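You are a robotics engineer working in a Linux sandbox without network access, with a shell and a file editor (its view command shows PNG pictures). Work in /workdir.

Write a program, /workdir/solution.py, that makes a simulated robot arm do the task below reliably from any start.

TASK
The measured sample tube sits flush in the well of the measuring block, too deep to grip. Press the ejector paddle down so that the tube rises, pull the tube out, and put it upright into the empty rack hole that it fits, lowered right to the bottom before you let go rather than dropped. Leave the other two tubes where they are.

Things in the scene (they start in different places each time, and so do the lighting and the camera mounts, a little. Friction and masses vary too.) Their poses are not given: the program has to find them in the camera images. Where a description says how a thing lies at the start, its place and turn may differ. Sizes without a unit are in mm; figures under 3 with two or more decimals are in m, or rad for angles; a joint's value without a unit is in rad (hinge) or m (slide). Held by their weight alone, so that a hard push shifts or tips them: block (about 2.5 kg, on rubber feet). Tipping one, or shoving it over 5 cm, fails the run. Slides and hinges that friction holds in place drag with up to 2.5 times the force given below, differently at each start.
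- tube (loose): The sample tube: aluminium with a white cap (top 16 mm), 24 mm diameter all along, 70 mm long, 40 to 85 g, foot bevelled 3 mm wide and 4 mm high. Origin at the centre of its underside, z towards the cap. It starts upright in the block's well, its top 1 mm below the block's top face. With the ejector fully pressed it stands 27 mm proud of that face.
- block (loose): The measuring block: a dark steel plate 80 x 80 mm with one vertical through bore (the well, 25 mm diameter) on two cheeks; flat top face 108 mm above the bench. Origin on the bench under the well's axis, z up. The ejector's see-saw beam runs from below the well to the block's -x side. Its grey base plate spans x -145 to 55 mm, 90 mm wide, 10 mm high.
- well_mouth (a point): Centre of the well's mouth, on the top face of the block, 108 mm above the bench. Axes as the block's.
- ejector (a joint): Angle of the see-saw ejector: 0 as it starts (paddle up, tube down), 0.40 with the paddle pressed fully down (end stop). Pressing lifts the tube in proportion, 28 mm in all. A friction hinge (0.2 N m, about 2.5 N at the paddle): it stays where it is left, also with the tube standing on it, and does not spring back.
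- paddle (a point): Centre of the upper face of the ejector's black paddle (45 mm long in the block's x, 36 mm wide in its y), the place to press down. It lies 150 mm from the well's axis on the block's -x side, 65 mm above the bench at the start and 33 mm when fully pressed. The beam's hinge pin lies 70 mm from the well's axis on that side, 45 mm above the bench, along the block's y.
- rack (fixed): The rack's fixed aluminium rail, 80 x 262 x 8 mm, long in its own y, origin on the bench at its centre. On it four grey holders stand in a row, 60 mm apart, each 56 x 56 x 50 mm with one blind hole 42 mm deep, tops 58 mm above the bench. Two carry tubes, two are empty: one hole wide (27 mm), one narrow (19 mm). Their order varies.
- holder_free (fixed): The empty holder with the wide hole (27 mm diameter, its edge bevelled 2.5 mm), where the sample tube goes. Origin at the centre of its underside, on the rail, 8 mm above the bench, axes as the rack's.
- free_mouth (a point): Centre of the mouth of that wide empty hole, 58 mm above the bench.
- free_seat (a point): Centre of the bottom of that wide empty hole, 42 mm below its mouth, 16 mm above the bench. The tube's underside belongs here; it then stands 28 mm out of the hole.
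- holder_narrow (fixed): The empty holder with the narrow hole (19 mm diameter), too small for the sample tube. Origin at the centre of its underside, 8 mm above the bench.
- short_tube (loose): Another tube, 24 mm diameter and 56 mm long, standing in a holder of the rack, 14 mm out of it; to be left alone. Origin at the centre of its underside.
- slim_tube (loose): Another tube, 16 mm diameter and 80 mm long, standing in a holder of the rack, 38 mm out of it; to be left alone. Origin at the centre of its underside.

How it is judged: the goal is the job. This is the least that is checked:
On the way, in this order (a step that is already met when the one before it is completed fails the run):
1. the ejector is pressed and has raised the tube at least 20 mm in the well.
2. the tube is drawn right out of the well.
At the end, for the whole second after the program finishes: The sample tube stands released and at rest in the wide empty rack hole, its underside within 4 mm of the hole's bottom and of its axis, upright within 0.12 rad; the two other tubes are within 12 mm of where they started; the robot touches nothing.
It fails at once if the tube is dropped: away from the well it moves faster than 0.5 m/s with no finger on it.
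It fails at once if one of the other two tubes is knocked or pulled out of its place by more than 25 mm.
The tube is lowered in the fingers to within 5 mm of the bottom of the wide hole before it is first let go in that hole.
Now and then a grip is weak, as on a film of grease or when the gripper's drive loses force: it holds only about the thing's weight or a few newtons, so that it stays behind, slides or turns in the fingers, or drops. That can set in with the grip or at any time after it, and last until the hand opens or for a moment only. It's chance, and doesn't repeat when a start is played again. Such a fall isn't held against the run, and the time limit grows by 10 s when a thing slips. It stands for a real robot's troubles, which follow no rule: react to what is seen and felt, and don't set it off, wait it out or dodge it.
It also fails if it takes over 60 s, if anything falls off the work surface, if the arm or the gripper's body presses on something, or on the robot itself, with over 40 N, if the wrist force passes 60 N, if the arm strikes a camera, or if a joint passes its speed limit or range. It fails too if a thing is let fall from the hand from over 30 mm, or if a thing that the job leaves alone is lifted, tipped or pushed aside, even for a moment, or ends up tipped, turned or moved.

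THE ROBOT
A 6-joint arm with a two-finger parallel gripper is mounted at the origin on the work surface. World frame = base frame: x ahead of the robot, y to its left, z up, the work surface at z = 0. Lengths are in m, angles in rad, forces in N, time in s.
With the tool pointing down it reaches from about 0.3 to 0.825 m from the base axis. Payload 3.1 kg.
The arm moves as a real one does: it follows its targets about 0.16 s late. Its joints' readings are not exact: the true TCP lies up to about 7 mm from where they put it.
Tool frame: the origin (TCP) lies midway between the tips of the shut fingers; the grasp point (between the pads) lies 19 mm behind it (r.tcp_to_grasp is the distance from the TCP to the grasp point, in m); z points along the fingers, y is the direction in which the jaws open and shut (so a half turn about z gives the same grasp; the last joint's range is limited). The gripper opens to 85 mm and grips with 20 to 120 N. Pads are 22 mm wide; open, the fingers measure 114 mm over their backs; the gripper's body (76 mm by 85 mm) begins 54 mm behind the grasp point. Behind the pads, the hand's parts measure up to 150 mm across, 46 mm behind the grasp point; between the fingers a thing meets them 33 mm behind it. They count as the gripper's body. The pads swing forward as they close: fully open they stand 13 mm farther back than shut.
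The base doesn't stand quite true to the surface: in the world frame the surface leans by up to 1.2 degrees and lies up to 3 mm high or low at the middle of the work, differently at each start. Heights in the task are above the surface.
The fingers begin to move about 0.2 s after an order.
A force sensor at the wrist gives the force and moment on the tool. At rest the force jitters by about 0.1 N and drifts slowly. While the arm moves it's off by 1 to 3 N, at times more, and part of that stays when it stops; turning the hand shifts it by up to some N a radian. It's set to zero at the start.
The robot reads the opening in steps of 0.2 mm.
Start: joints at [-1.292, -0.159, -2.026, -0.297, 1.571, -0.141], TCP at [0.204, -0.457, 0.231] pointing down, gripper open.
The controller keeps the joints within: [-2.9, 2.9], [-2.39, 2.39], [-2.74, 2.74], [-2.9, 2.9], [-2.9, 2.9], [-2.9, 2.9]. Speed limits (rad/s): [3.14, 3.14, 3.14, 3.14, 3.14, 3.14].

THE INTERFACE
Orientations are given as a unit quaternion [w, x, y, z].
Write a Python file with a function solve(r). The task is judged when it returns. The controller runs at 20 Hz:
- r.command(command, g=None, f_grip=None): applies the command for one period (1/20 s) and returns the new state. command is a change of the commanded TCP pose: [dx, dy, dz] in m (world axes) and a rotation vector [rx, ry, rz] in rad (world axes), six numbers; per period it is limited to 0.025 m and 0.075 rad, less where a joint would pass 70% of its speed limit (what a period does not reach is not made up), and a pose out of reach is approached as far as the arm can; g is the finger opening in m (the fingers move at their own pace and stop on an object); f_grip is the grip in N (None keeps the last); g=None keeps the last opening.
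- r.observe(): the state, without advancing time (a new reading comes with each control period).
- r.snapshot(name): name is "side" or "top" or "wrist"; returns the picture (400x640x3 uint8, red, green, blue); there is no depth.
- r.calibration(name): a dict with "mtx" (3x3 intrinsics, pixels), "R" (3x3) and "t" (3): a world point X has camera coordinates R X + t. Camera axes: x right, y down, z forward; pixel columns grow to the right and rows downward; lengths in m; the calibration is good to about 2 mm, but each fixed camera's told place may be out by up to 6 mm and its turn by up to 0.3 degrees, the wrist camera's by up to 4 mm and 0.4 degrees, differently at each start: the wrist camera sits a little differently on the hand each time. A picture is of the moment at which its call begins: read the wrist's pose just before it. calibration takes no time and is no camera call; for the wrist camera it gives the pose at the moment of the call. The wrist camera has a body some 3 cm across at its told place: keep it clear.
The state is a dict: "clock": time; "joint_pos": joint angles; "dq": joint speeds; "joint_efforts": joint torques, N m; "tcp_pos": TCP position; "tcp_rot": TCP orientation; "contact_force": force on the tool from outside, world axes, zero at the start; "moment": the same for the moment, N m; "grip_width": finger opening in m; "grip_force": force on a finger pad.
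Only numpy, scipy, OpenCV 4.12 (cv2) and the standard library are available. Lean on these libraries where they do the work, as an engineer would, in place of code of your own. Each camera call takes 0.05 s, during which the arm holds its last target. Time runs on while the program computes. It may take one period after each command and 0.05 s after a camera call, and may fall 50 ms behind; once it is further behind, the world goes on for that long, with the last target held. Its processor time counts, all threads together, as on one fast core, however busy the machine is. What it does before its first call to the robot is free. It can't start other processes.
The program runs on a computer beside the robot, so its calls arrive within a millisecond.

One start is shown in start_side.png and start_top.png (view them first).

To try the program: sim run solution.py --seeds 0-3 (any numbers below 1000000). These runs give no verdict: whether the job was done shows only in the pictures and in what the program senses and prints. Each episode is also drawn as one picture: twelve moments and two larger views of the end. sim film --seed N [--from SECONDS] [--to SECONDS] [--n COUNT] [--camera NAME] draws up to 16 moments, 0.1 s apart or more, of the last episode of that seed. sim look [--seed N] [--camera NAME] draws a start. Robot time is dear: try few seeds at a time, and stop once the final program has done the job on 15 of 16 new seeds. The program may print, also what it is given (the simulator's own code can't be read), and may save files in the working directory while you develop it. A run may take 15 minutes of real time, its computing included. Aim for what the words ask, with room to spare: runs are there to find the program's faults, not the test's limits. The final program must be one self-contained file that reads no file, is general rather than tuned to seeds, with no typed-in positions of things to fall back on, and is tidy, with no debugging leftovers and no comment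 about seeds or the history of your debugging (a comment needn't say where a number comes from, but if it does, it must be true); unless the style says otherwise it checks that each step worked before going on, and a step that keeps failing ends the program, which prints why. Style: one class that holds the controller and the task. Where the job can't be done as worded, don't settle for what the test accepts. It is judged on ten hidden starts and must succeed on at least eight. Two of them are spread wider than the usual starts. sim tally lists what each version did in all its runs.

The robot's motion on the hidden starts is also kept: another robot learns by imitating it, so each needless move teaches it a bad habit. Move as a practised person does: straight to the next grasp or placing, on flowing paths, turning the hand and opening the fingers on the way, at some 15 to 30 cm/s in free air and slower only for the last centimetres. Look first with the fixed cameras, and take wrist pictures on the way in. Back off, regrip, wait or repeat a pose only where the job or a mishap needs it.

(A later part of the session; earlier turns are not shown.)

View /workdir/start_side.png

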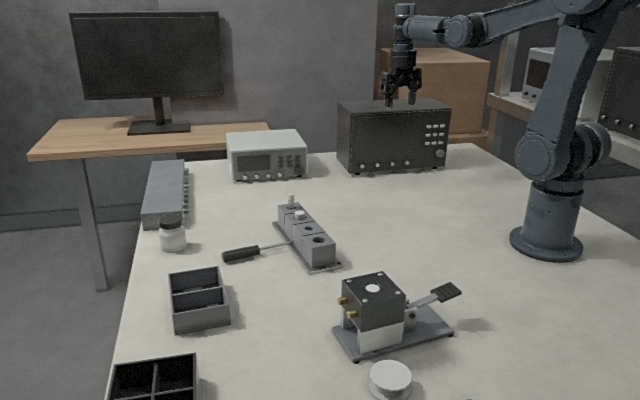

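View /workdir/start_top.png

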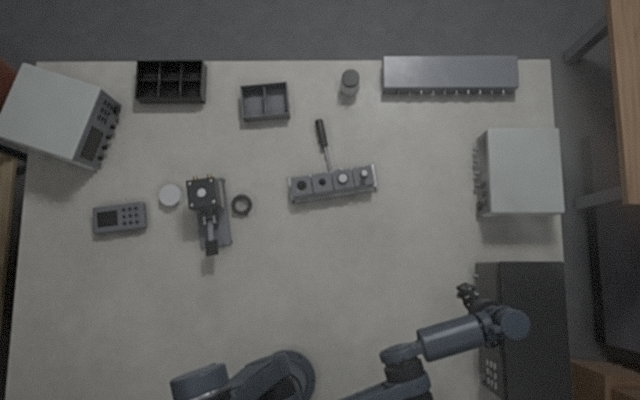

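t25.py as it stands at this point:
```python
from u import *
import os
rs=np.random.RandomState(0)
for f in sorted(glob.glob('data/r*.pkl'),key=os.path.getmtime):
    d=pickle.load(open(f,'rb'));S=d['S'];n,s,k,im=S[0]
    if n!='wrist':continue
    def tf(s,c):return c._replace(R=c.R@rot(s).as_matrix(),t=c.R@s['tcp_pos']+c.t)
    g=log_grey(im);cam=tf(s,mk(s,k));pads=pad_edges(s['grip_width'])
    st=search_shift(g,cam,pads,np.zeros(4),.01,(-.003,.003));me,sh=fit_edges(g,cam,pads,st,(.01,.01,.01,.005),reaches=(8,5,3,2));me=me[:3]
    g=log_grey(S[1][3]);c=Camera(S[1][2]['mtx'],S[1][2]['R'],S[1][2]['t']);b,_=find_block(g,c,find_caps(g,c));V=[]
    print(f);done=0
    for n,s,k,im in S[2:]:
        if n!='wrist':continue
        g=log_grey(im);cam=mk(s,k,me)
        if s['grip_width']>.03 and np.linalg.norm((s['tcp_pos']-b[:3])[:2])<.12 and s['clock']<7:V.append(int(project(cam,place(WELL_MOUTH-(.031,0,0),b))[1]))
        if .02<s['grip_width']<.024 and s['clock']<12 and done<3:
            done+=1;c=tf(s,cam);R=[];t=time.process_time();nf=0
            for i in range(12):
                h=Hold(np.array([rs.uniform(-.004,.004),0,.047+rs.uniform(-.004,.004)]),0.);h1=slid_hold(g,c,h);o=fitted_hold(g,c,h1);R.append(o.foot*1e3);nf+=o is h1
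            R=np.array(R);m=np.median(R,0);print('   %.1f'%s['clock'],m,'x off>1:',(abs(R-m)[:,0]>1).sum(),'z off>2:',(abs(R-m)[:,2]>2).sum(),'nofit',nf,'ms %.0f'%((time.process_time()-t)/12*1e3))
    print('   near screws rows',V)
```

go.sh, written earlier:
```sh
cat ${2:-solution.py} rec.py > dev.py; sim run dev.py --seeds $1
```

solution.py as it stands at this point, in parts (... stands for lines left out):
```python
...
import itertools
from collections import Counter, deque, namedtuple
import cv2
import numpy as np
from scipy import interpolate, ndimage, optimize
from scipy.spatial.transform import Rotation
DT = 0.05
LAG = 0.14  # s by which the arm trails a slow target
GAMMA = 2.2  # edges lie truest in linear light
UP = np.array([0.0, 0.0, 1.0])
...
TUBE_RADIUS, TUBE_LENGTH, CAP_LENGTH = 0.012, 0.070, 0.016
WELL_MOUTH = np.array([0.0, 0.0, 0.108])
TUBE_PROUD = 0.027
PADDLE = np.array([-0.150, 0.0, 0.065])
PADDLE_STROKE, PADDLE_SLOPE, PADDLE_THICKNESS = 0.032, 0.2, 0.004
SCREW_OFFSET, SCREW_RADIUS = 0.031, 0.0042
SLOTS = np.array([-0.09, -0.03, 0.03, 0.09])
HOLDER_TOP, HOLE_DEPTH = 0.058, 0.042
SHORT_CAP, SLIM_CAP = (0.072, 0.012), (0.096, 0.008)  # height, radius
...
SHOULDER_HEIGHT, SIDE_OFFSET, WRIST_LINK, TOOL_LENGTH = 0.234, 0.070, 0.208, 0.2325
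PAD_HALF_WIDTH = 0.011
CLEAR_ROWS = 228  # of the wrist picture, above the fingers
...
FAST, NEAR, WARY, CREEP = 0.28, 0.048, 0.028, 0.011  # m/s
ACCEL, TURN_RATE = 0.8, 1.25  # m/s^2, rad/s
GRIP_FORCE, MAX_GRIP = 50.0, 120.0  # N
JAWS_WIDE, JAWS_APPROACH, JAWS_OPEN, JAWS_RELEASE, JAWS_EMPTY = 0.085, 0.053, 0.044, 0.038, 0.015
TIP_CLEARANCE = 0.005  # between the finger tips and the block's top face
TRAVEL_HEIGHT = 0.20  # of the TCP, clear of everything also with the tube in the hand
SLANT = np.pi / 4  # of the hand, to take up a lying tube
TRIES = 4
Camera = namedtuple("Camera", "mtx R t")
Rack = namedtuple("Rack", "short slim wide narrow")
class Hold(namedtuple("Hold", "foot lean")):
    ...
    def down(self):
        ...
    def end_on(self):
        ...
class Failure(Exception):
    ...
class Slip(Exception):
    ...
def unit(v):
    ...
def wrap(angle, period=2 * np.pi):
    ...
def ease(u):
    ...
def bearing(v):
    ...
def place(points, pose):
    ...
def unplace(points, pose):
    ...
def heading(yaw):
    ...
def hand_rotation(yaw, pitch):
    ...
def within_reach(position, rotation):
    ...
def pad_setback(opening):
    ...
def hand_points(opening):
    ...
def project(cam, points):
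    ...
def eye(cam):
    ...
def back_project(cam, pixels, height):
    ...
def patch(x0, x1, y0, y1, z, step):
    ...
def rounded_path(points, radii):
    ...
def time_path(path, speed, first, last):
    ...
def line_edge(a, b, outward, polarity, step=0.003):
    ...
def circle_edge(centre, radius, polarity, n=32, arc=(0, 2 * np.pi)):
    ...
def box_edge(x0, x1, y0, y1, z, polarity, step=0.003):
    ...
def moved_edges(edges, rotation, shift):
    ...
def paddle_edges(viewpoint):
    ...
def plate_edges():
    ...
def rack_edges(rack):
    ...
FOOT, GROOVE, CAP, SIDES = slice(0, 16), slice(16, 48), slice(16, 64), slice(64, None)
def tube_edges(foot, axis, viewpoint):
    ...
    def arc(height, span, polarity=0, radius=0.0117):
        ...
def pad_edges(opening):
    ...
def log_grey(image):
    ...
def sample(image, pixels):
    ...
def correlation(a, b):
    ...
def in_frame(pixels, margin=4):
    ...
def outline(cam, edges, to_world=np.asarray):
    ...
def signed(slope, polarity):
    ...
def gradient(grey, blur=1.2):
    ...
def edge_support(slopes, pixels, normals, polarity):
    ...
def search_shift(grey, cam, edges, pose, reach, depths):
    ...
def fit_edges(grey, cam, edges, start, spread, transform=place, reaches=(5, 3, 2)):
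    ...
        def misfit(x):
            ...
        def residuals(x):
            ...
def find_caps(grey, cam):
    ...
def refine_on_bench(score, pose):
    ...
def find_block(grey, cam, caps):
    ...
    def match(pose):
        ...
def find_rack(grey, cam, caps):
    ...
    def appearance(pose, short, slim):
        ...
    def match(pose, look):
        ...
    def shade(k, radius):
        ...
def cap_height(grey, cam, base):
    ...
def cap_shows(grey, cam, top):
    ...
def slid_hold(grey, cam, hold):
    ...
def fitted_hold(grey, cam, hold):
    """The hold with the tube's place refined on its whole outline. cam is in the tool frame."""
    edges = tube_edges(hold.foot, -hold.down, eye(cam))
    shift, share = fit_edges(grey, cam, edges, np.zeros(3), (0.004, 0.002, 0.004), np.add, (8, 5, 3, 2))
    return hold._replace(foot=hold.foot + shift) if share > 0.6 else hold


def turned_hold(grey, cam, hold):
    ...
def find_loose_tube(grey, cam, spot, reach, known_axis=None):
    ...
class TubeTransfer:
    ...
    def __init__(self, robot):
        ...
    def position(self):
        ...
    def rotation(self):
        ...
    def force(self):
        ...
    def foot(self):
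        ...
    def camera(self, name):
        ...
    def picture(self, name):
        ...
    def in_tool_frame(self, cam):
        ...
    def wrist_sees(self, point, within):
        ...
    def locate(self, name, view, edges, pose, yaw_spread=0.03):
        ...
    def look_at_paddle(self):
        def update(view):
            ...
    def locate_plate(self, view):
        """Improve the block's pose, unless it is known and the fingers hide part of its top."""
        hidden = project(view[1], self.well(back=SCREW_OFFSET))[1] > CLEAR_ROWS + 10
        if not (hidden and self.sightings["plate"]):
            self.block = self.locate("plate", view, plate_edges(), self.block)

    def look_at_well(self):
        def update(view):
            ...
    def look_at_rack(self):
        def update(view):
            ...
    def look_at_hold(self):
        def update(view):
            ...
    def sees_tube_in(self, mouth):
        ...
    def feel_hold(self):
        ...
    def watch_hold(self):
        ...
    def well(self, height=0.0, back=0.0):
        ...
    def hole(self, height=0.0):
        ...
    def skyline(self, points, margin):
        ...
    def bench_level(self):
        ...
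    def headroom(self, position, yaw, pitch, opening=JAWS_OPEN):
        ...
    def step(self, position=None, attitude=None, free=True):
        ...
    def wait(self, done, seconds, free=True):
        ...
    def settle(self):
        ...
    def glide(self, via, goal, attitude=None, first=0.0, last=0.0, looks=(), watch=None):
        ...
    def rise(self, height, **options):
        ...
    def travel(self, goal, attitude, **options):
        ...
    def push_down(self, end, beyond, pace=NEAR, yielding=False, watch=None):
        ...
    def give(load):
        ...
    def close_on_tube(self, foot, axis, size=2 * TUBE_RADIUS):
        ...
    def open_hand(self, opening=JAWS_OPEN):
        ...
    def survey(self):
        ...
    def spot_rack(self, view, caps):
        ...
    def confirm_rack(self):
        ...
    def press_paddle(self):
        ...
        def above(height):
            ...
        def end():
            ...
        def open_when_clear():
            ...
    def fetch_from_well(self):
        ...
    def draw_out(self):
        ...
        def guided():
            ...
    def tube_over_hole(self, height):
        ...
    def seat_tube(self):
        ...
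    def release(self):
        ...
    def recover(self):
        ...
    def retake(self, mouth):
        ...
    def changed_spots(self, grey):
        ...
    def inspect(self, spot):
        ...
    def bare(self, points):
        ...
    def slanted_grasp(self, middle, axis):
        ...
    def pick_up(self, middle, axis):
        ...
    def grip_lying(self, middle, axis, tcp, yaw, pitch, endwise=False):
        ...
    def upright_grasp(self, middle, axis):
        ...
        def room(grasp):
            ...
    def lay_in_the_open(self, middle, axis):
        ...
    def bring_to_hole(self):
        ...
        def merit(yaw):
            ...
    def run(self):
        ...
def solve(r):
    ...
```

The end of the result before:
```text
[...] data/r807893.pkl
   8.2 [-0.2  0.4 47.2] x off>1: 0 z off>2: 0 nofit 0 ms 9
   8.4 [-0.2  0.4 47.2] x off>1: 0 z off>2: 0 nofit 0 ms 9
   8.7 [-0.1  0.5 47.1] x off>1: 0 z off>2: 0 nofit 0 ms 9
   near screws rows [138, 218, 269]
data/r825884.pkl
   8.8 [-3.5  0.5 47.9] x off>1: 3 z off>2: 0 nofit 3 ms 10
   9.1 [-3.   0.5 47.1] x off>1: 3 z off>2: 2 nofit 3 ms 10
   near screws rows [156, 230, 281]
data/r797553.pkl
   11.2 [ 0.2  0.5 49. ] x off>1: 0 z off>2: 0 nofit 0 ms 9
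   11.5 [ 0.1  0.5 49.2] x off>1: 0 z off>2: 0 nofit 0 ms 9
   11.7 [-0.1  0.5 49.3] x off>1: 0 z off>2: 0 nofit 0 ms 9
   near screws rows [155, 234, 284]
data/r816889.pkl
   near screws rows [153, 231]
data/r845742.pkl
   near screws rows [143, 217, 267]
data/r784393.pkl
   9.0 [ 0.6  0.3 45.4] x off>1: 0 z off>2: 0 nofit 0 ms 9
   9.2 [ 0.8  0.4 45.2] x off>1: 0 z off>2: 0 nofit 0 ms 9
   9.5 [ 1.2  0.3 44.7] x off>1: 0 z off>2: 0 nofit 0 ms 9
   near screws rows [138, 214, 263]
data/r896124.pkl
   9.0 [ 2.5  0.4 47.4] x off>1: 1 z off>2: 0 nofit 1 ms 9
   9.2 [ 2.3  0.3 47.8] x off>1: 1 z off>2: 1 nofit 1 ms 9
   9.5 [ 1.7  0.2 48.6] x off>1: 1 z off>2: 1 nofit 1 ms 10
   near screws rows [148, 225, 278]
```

```bash
cd /workdir && python3 - <<'E'
s=open('solution.py').read()
def rep(a,b):
    global s
    assert s.count(a)==1,a
    s=s.replace(a,b)
rep("self.well(back=SCREW_OFFSET))[1] > CLEAR_ROWS + 10","self.well(back=0.02))[1] > CLEAR_ROWS")
rep("if share > 0.6 else hold","if share > 0.52 else hold")
open('solution.py','w').write(s)
E
python3 t25.py | grep -v near | tail -42
```

```text
   7.7 [-1.1  0.4 50.9] x off>1: 0 z off>2: 0 nofit 0 ms 9
   8.0 [-0.6  0.4 50. ] x off>1: 0 z off>2: 0 nofit 0 ms 9
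data/r887857.pkl
   7.0 [-3.7 -0.  53.7] x off>1: 0 z off>2: 0 nofit 0 ms 9
   7.3 [ 0.7  0.  46.7] x off>1: 6 z off>2: 8 nofit 12 ms 9
   7.5 [-3.   0.  52.8] x off>1: 0 z off>2: 0 nofit 0 ms 9
data/r866411.pkl
data/r836939.pkl
data/r891400.pkl
data/r893340.pkl
   7.4 [-2.8  0.1 52.6] x off>1: 0 z off>2: 0 nofit 0 ms 9
data/r882398.pkl
   11.2 [-1.4 -0.2 52.3] x off>1: 0 z off>2: 0 nofit 0 ms 9
   11.4 [-1.5 -0.3 52.6] x off>1: 0 z off>2: 0 nofit 0 ms 9
data/r865961.pkl
data/r866473.pkl
data/r809934.pkl
   8.0 [-2.1  0.6 51.5] x off>1: 0 z off>2: 0 nofit 0 ms 10
   8.2 [-1.8  0.5 50.9] x off>1: 0 z off>2: 0 nofit 0 ms 9
data/r872696.pkl
data/r869614.pkl
data/r807893.pkl
   8.2 [-0.2  0.4 47.2] x off>1: 0 z off>2: 0 nofit 0 ms 9
   8.4 [-0.2  0.4 47.2] x off>1: 0 z off>2: 0 nofit 0 ms 10
   8.7 [-0.1  0.5 47.1] x off>1: 0 z off>2: 0 nofit 0 ms 9
data/r825884.pkl
   8.8 [-3.5  0.5 47.9] x off>1: 3 z off>2: 0 nofit 3 ms 9
   9.1 [-3.   0.5 47.1] x off>1: 3 z off>2: 2 nofit 3 ms 10
data/r797553.pkl
   11.2 [ 0.2  0.5 49. ] x off>1: 0 z off>2: 0 nofit 0 ms 9
   11.5 [ 0.1  0.5 49.2] x off>1: 0 z off>2: 0 nofit 0 ms 9
   11.7 [-0.1  0.5 49.3] x off>1: 0 z off>2: 0 nofit 0 ms 10
data/r816889.pkl
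data/r845742.pkl
data/r784393.pkl
   9.0 [ 0.6  0.3 45.4] x off>1: 0 z off>2: 0 nofit 0 ms 9
   9.2 [ 0.8  0.4 45.2] x off>1: 0 z off>2: 0 nofit 0 ms 9
   9.5 [ 1.2  0.3 44.7] x off>1: 0 z off>2: 0 nofit 0 ms 9
data/r896124.pkl
   9.0 [ 2.5  0.4 47.4] x off>1: 1 z off>2: 0 nofit 1 ms 10
   9.2 [ 2.3  0.3 47.8] x off>1: 1 z off>2: 1 nofit 1 ms 9
   9.5 [ 1.7  0.2 48.6] x off>1: 1 z off>2: 1 nofit 1 ms 9
```

```bash
cd /workdir && cat >> rec.py <<'E'
_fh=fitted_hold
def fitted_hold(g,c,h):
    o=_fh(g,c,h);print('  FIT',_m(o.foot),o is not h);return o
E
sed -i "/^_w('locate'/d" rec.py; sh go.sh 204,207,74 | uniq -f1
```

```text
seed 204: ran (13.48 s, 0.13 s of it while the program computed)
  peaks (forces smoothed over 0.04 s; joint_speed as a share of its limit): {'wrist_N': 17.6, 'joint_speed': 0.34}
  printed:
    0.05 survey ([-2.7, -1.6, 2.3], [0.71, 0.12, 0.0, -0.15], [0.52, -0.37, 0.0, 2.88], 0.76)
    4.48 push_down (True, [0.9, -3.7, -0.3])
    6.43 close_on_tube ([-1.3, 0.2, 47.4], np.float64(0.0265), {'paddle': 3, 'plate': 2})
      FIT [-1.4, 0.3, 48.6] True
      FIT [-1.3, 0.3, 48.5] True
      FIT [-1.4, 0.3, 48.6] True
      FIT [-1.2, 0.3, 48.3] True
    11.23 push_down (True, [1.3, -0.3, -1.1])
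    11.23 seat_tube ([1.1, -0.4, -1.1], [-1.2, 0.3, 48.3], -0.01, {'paddle': 3, 'plate': 2, 'rack': 3})
    12.13 release OK
    done: the tube is seen 26 mm out of the wide hole
    TAG 784218 T 12.1333
seed 207: ran (13.9 s, 0.1 s of it while the program computed)
  peaks (forces smoothed over 0.04 s; joint_speed as a share of its limit): {'wrist_N': 19.93, 'joint_speed': 0.28}
  printed:
    0.05 survey ([1.3, -2.9, 1.2], [0.57, 0.21, 0.0, -0.31], [0.49, -0.39, 0.0, -0.0], 0.74)
    4.75 push_down (True, [2.1, -0.5, 0.2])
    6.90 close_on_tube ([-0.5, 1.3, 48.1], np.float64(0.024499999999999997), {'paddle': 3, 'plate': 2})
      SLID [-0.0, 0.0, 4.0]
      FIT [0.3, 0.2, 50.4] True
      FIT [0.2, 0.2, 50.6] True
      FIT [-0.2, 0.1, 51.2] True
      FIT [-0.4, 0.0, 51.5] True
    11.65 push_down (True, [0.5, 0.4, -3.1])
    11.65 seat_tube ([0.5, 0.4, -3.1], [-0.4, 0.0, 51.5], -0.0, {'paddle': 3, 'plate': 2, 'rack': 3})
    12.55 release OK
    done: the tube is seen 28 mm out of the wide hole
    TAG 895169 T 12.55
seed 74: ran (13.35 s, 0.1 s of it while the program computed)
  peaks (forces smoothed over 0.04 s; joint_speed as a share of its limit): {'wrist_N': 19.91, 'joint_speed': 0.34}
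  printed:
    0.05 survey ([-0.3, -0.2, 3.7], [0.62, 0.31, 0.0, 0.27], [0.55, -0.2, 0.0, -2.85], 0.73)
    4.75 push_down (True, [0.6, 0.5, 0.4])
    6.70 close_on_tube ([-1.9, -0.1, 47.6], np.float64(0.0275), {'paddle': 4, 'plate': 2})
      FIT [-3.8, 0.4, 47.4] True
      FIT [-3.4, 0.4, 46.9] True
    11.10 push_down (True, [0.4, -0.8, -4.4])
    11.10 seat_tube ([0.2, -0.9, -4.4], [-3.4, 0.4, 46.9], -0.01, {'paddle': 4, 'plate': 2, 'rack': 2})
    12.00 release OK
    done: the tube is seen 26 mm out of the wide hole
    TAG 825819 T 12.0
seed 74 drawn, picture: /workdir/pics/film_41_74.png
seed 204 drawn, picture: /workdir/pics/film_41_204.png
seed 207 drawn, picture: /workdir/pics/film_41_207.png
3 run
```

```bash
cd /workdir && awk 'length>110' solution.py; md5sum solution.py && sim run solution.py --seeds 300-307 | grep -v 'printed\|drawn'
```

```text
f4e555f47754f19e7fcae5e592c51712  solution.py
seed 300: ran (12.85 s, 0.1 s of it while the program computed)
  peaks (forces smoothed over 0.04 s; joint_speed as a share of its limit): {'wrist_N': 14.72, 'joint_speed': 0.36}
    done: the tube is seen 30 mm out of the wide hole
seed 301: ran (13.32 s, 0.12 s of it while the program computed)
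  peaks (forces smoothed over 0.04 s; joint_speed as a share of its limit): {'wrist_N': 18.93, 'joint_speed': 0.3}
    done: the tube is seen 28 mm out of the wide hole
seed 302: ran (13.8 s, 0.1 s of it while the program computed)
  peaks (forces smoothed over 0.04 s; joint_speed as a share of its limit): {'wrist_N': 18.12, 'joint_speed': 0.34}
    done: the tube is seen 28 mm out of the wide hole
seed 303: ran (12.12 s, 0.12 s of it while the program computed)
  peaks (forces smoothed over 0.04 s; joint_speed as a share of its limit): {'wrist_N': 21.43, 'joint_speed': 0.35}
    done: the tube is seen 30 mm out of the wide hole
seed 304: ran (12.34 s, 0.09 s of it while the program computed)
  peaks (forces smoothed over 0.04 s; joint_speed as a share of its limit): {'wrist_N': 16.12, 'joint_speed': 0.32}
    done: the tube is seen 28 mm out of the wide hole
seed 305: ran (13.16 s, 0.11 s of it while the program computed)
  peaks (forces smoothed over 0.04 s; joint_speed as a share of its limit): {'wrist_N': 16.63, 'joint_speed': 0.35}
    done: the tube is seen 27 mm out of the wide hole
seed 306: ran (13.06 s, 0.11 s of it while the program computed)
  peaks (forces smoothed over 0.04 s; joint_speed as a share of its limit): {'wrist_N': 21.85, 'joint_speed': 0.33}
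    done: the tube is seen 26 mm out of the wide hole
seed 307: ran (13.77 s, 0.12 s of it while the program computed)
  peaks (forces smoothed over 0.04 s; joint_speed as a share of its limit): {'wrist_N': 19.82, 'joint_speed': 0.33}
    done: the tube is seen 28 mm out of the wide hole
8 run
```

```bash
cd /workdir && sim run solution.py --seeds 308-315 | grep -v 'printed\|drawn'; sim tally | tail -8; python3 - <<'E'
import cv2,glob,numpy as np,os
O=[]
for s in range(300,316):
    f=max(glob.glob(f'pics/film_*_{s}.png'),key=os.path.getmtime);im=cv2.imread(f)[675:,:600];im=cv2.resize(im,(480,360));cv2.putText(im,str(s),(400,25),0,.8,(0,0,255),2);O.append(im)
cv2.imwrite('m.png',np.vstack([np.hstack(O[i:i+4]) for i in range(0,16,4)]))
E
```

View /workdir/m.png

```text
seed 308: ran (13.42 s, 0.12 s of it while the program computed)
  peaks (forces smoothed over 0.04 s; joint_speed as a share of its limit): {'wrist_N': 22.18, 'joint_speed': 0.32}
    done: the tube is seen 28 mm out of the wide hole
seed 309: ran (12.03 s, 0.08 s of it while the program computed)
  peaks (forces smoothed over 0.04 s; joint_speed as a share of its limit): {'wrist_N': 19.18, 'joint_speed': 0.35}
    done: the tube is seen 28 mm out of the wide hole
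seed 310: ran (13.3 s, 0.1 s of it while the program computed)
  peaks (forces smoothed over 0.04 s; joint_speed as a share of its limit): {'wrist_N': 23.04, 'joint_speed': 0.31}
    done: the tube is seen 27 mm out of the wide hole
seed 311: ran (15.5 s, 0.1 s of it while the program computed)
  peaks (forces smoothed over 0.04 s; joint_speed as a share of its limit): {'wrist_N': 17.69, 'joint_speed': 0.35}
    done: the tube is seen 26 mm out of the wide hole
seed 312: ran (13.19 s, 0.09 s of it while the program computed)
  peaks (forces smoothed over 0.04 s; joint_speed as a share of its limit): {'wrist_N': 22.89, 'joint_speed': 0.38}
    done: the tube is seen 28 mm out of the wide hole
seed 313: ran (13.43 s, 0.13 s of it while the program computed)
  peaks (forces smoothed over 0.04 s; joint_speed as a share of its limit): {'wrist_N': 16.41, 'joint_speed': 0.35}
    done: the tube is seen 28 mm out of the wide hole
seed 314: ran (13.61 s, 0.11 s of it while the program computed)
  peaks (forces smoothed over 0.04 s; joint_speed as a share of its limit): {'wrist_N': 19.32, 'joint_speed': 0.29}
    done: the tube is seen 28 mm out of the wide hole
seed 315: ran (14.86 s, 0.11 s of it while the program computed)
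  peaks (forces smoothed over 0.04 s; joint_speed as a share of its limit): {'wrist_N': 22.17, 'joint_speed': 0.32}
    the tube is not seen at the bottom of the hole at 11.4 s
    done: the tube is seen 28 mm out of the wide hole
8 run
version 10, dev.py: 1 runs, on seeds 9; peak wrist force 21 N, highest fall 118 mm, largest shift of a thing to be left alone 0 mm
version 11, dev.py: 2 runs, on seeds 74,133; peak wrist force 20 N, highest fall 0 mm, largest shift of a thing to be left alone 0 mm
version 12, dev.py: 1 runs, on seeds 14; peak wrist force 18 N, highest fall 8 mm, largest shift of a thing to be left alone 0 mm
version 13, dev.py: 2 runs, on seeds 15-16; peak wrist force 22 N, highest fall 120 mm, largest shift of a thing to be left alone 0 mm
version 14, solution.py: 8 runs, on seeds 200-207; peak wrist force 24 N, highest fall 0 mm, largest shift of a thing to be left alone 0 mm
version 15, dev.py: 2 runs, on seeds 204,207; peak wrist force 20 N, highest fall 0 mm, largest shift of a thing to be left alone 0 mm
version 16, dev.py: 3 runs, on seeds 74,204,207; peak wrist force 20 N, highest fall 0 mm, largest shift of a thing to be left alone 0 mm
version 17, solution.py as it stands: 16 runs, on seeds 300-315; peak wrist force 23 N, highest fall 0 mm, largest shift of a thing to be left alone 0 mm
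```

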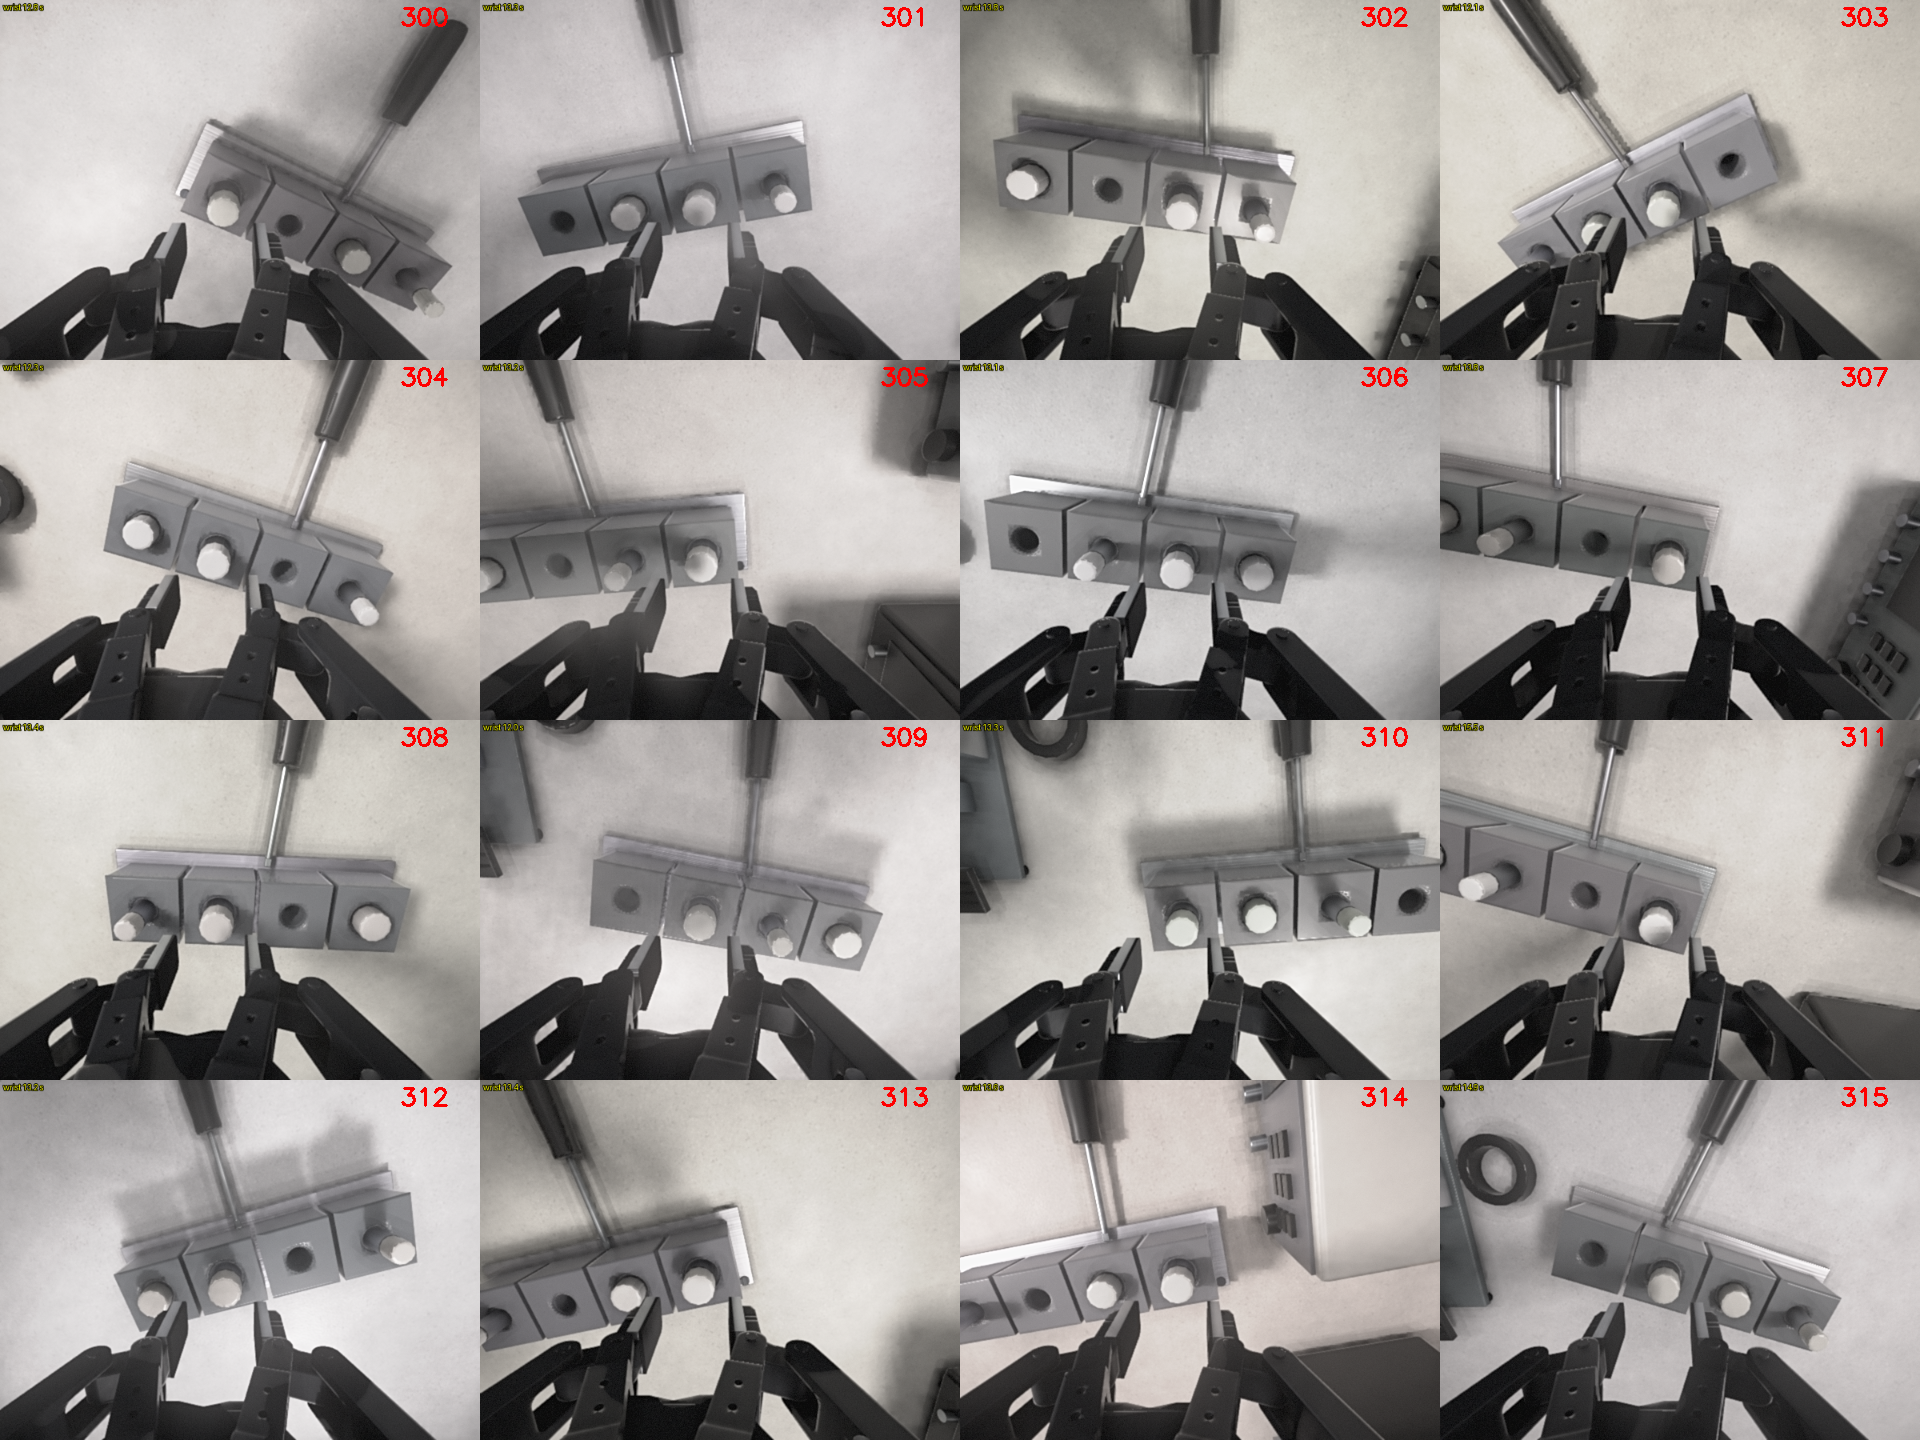

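```bash
cd /workdir && sim film --seed 311 --from 5.5 --to 14.5 --n 16 --camera wrist; sim film --seed 315 --from 9.8 --to 13.6 --n 16 --camera wrist; md5sum solution.py; grep -n 'print(\|open(\|^import\|^from' solution.py
```

```text
picture: /workdir/pics/part_0_311.png
picture: /workdir/pics/part_1_315.png
f4e555f47754f19e7fcae5e592c51712  solution.py
2:import itertools
3:from collections import Counter, deque, namedtuple
5:import cv2
6:import numpy as np
7:from scipy import interpolate, ndimage, optimize
8:from scipy.spatial.transform import Rotation
1070:            found = self.inspect(self.lay_in_the_open(middle, axis))
1122:    def lay_in_the_open(self, middle, axis):
1171:                print(f"done: the tube is seen {1000 * self.proud:.0f} mm out of the wide hole")
1174:                print(f"{why} at {self.state['clock']:.1f} s")
1182:        print("stopped:", why)
```

View /workdir/pics/part_0_311.png

View /workdir/pics/part_1_315.png

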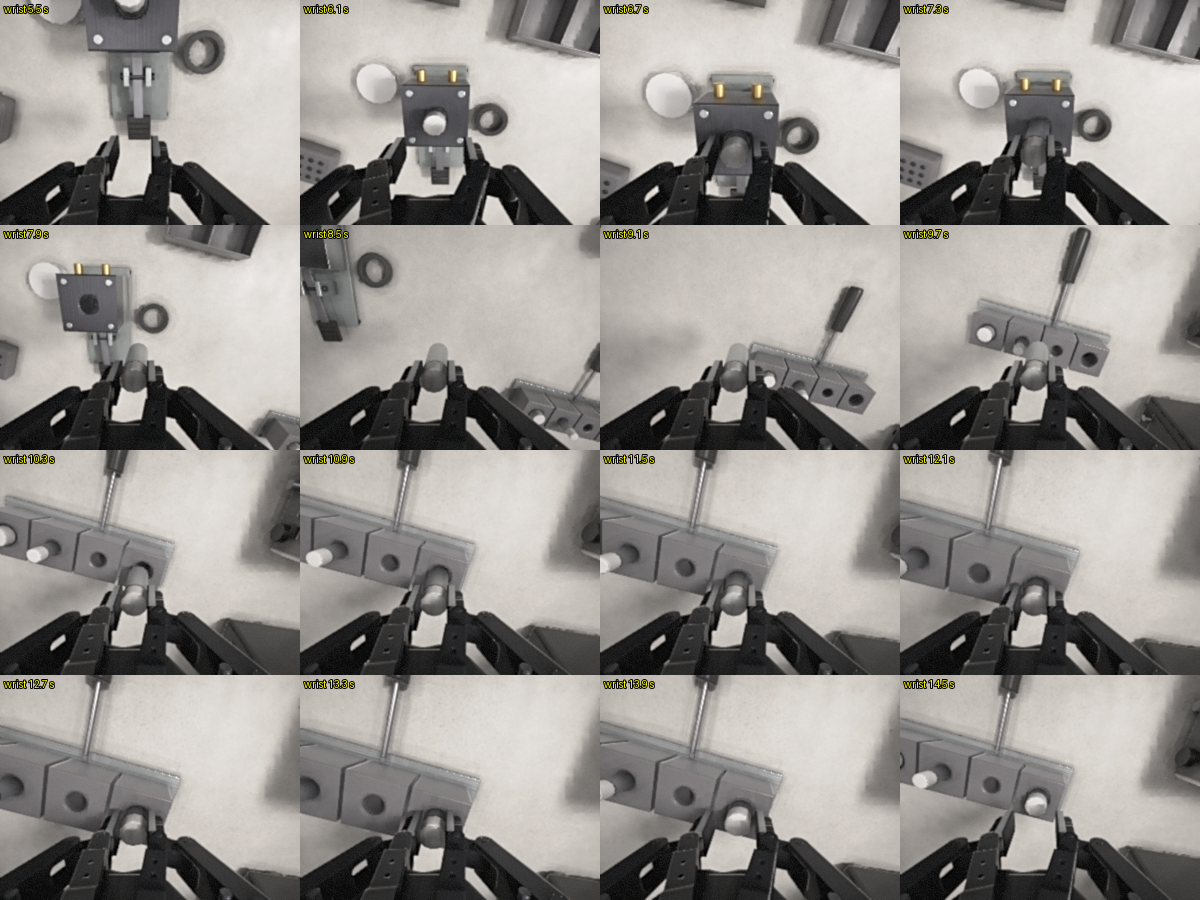

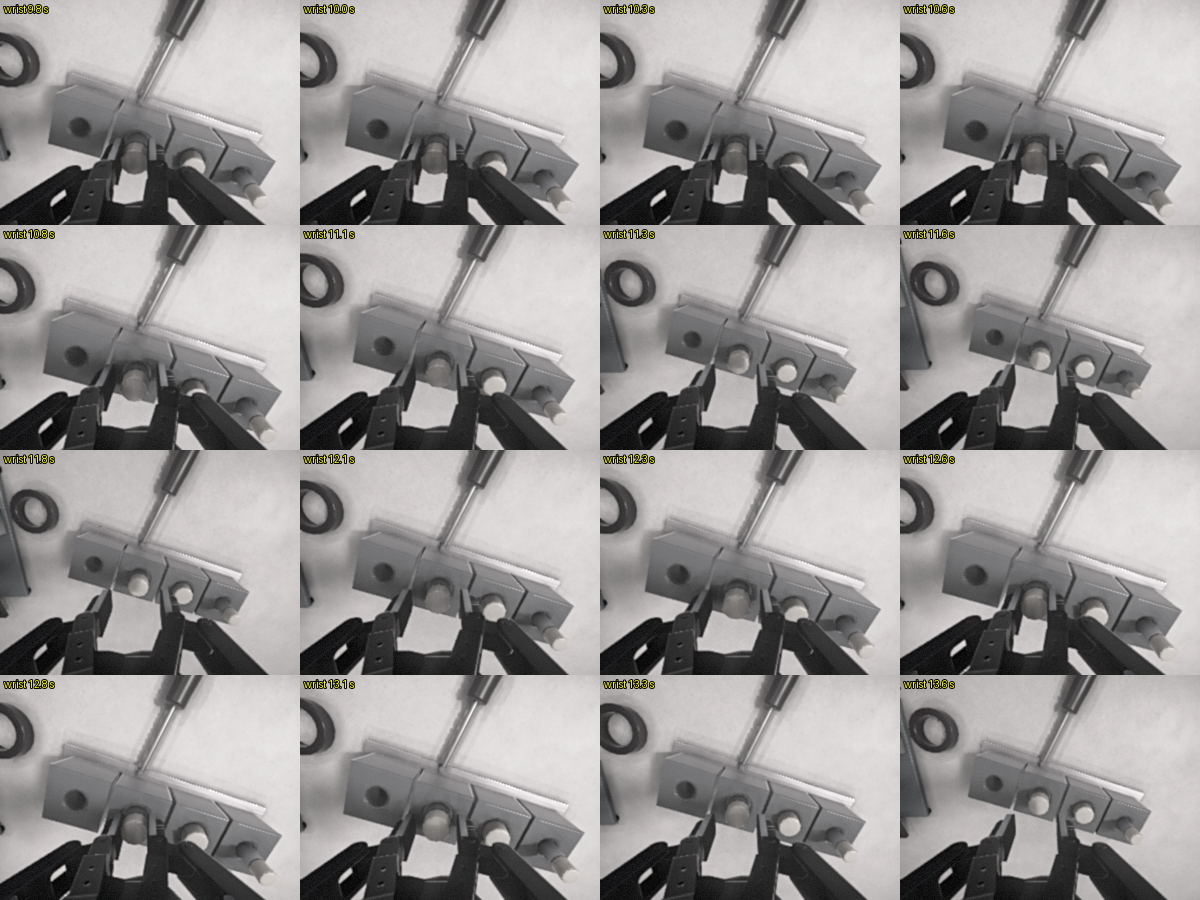

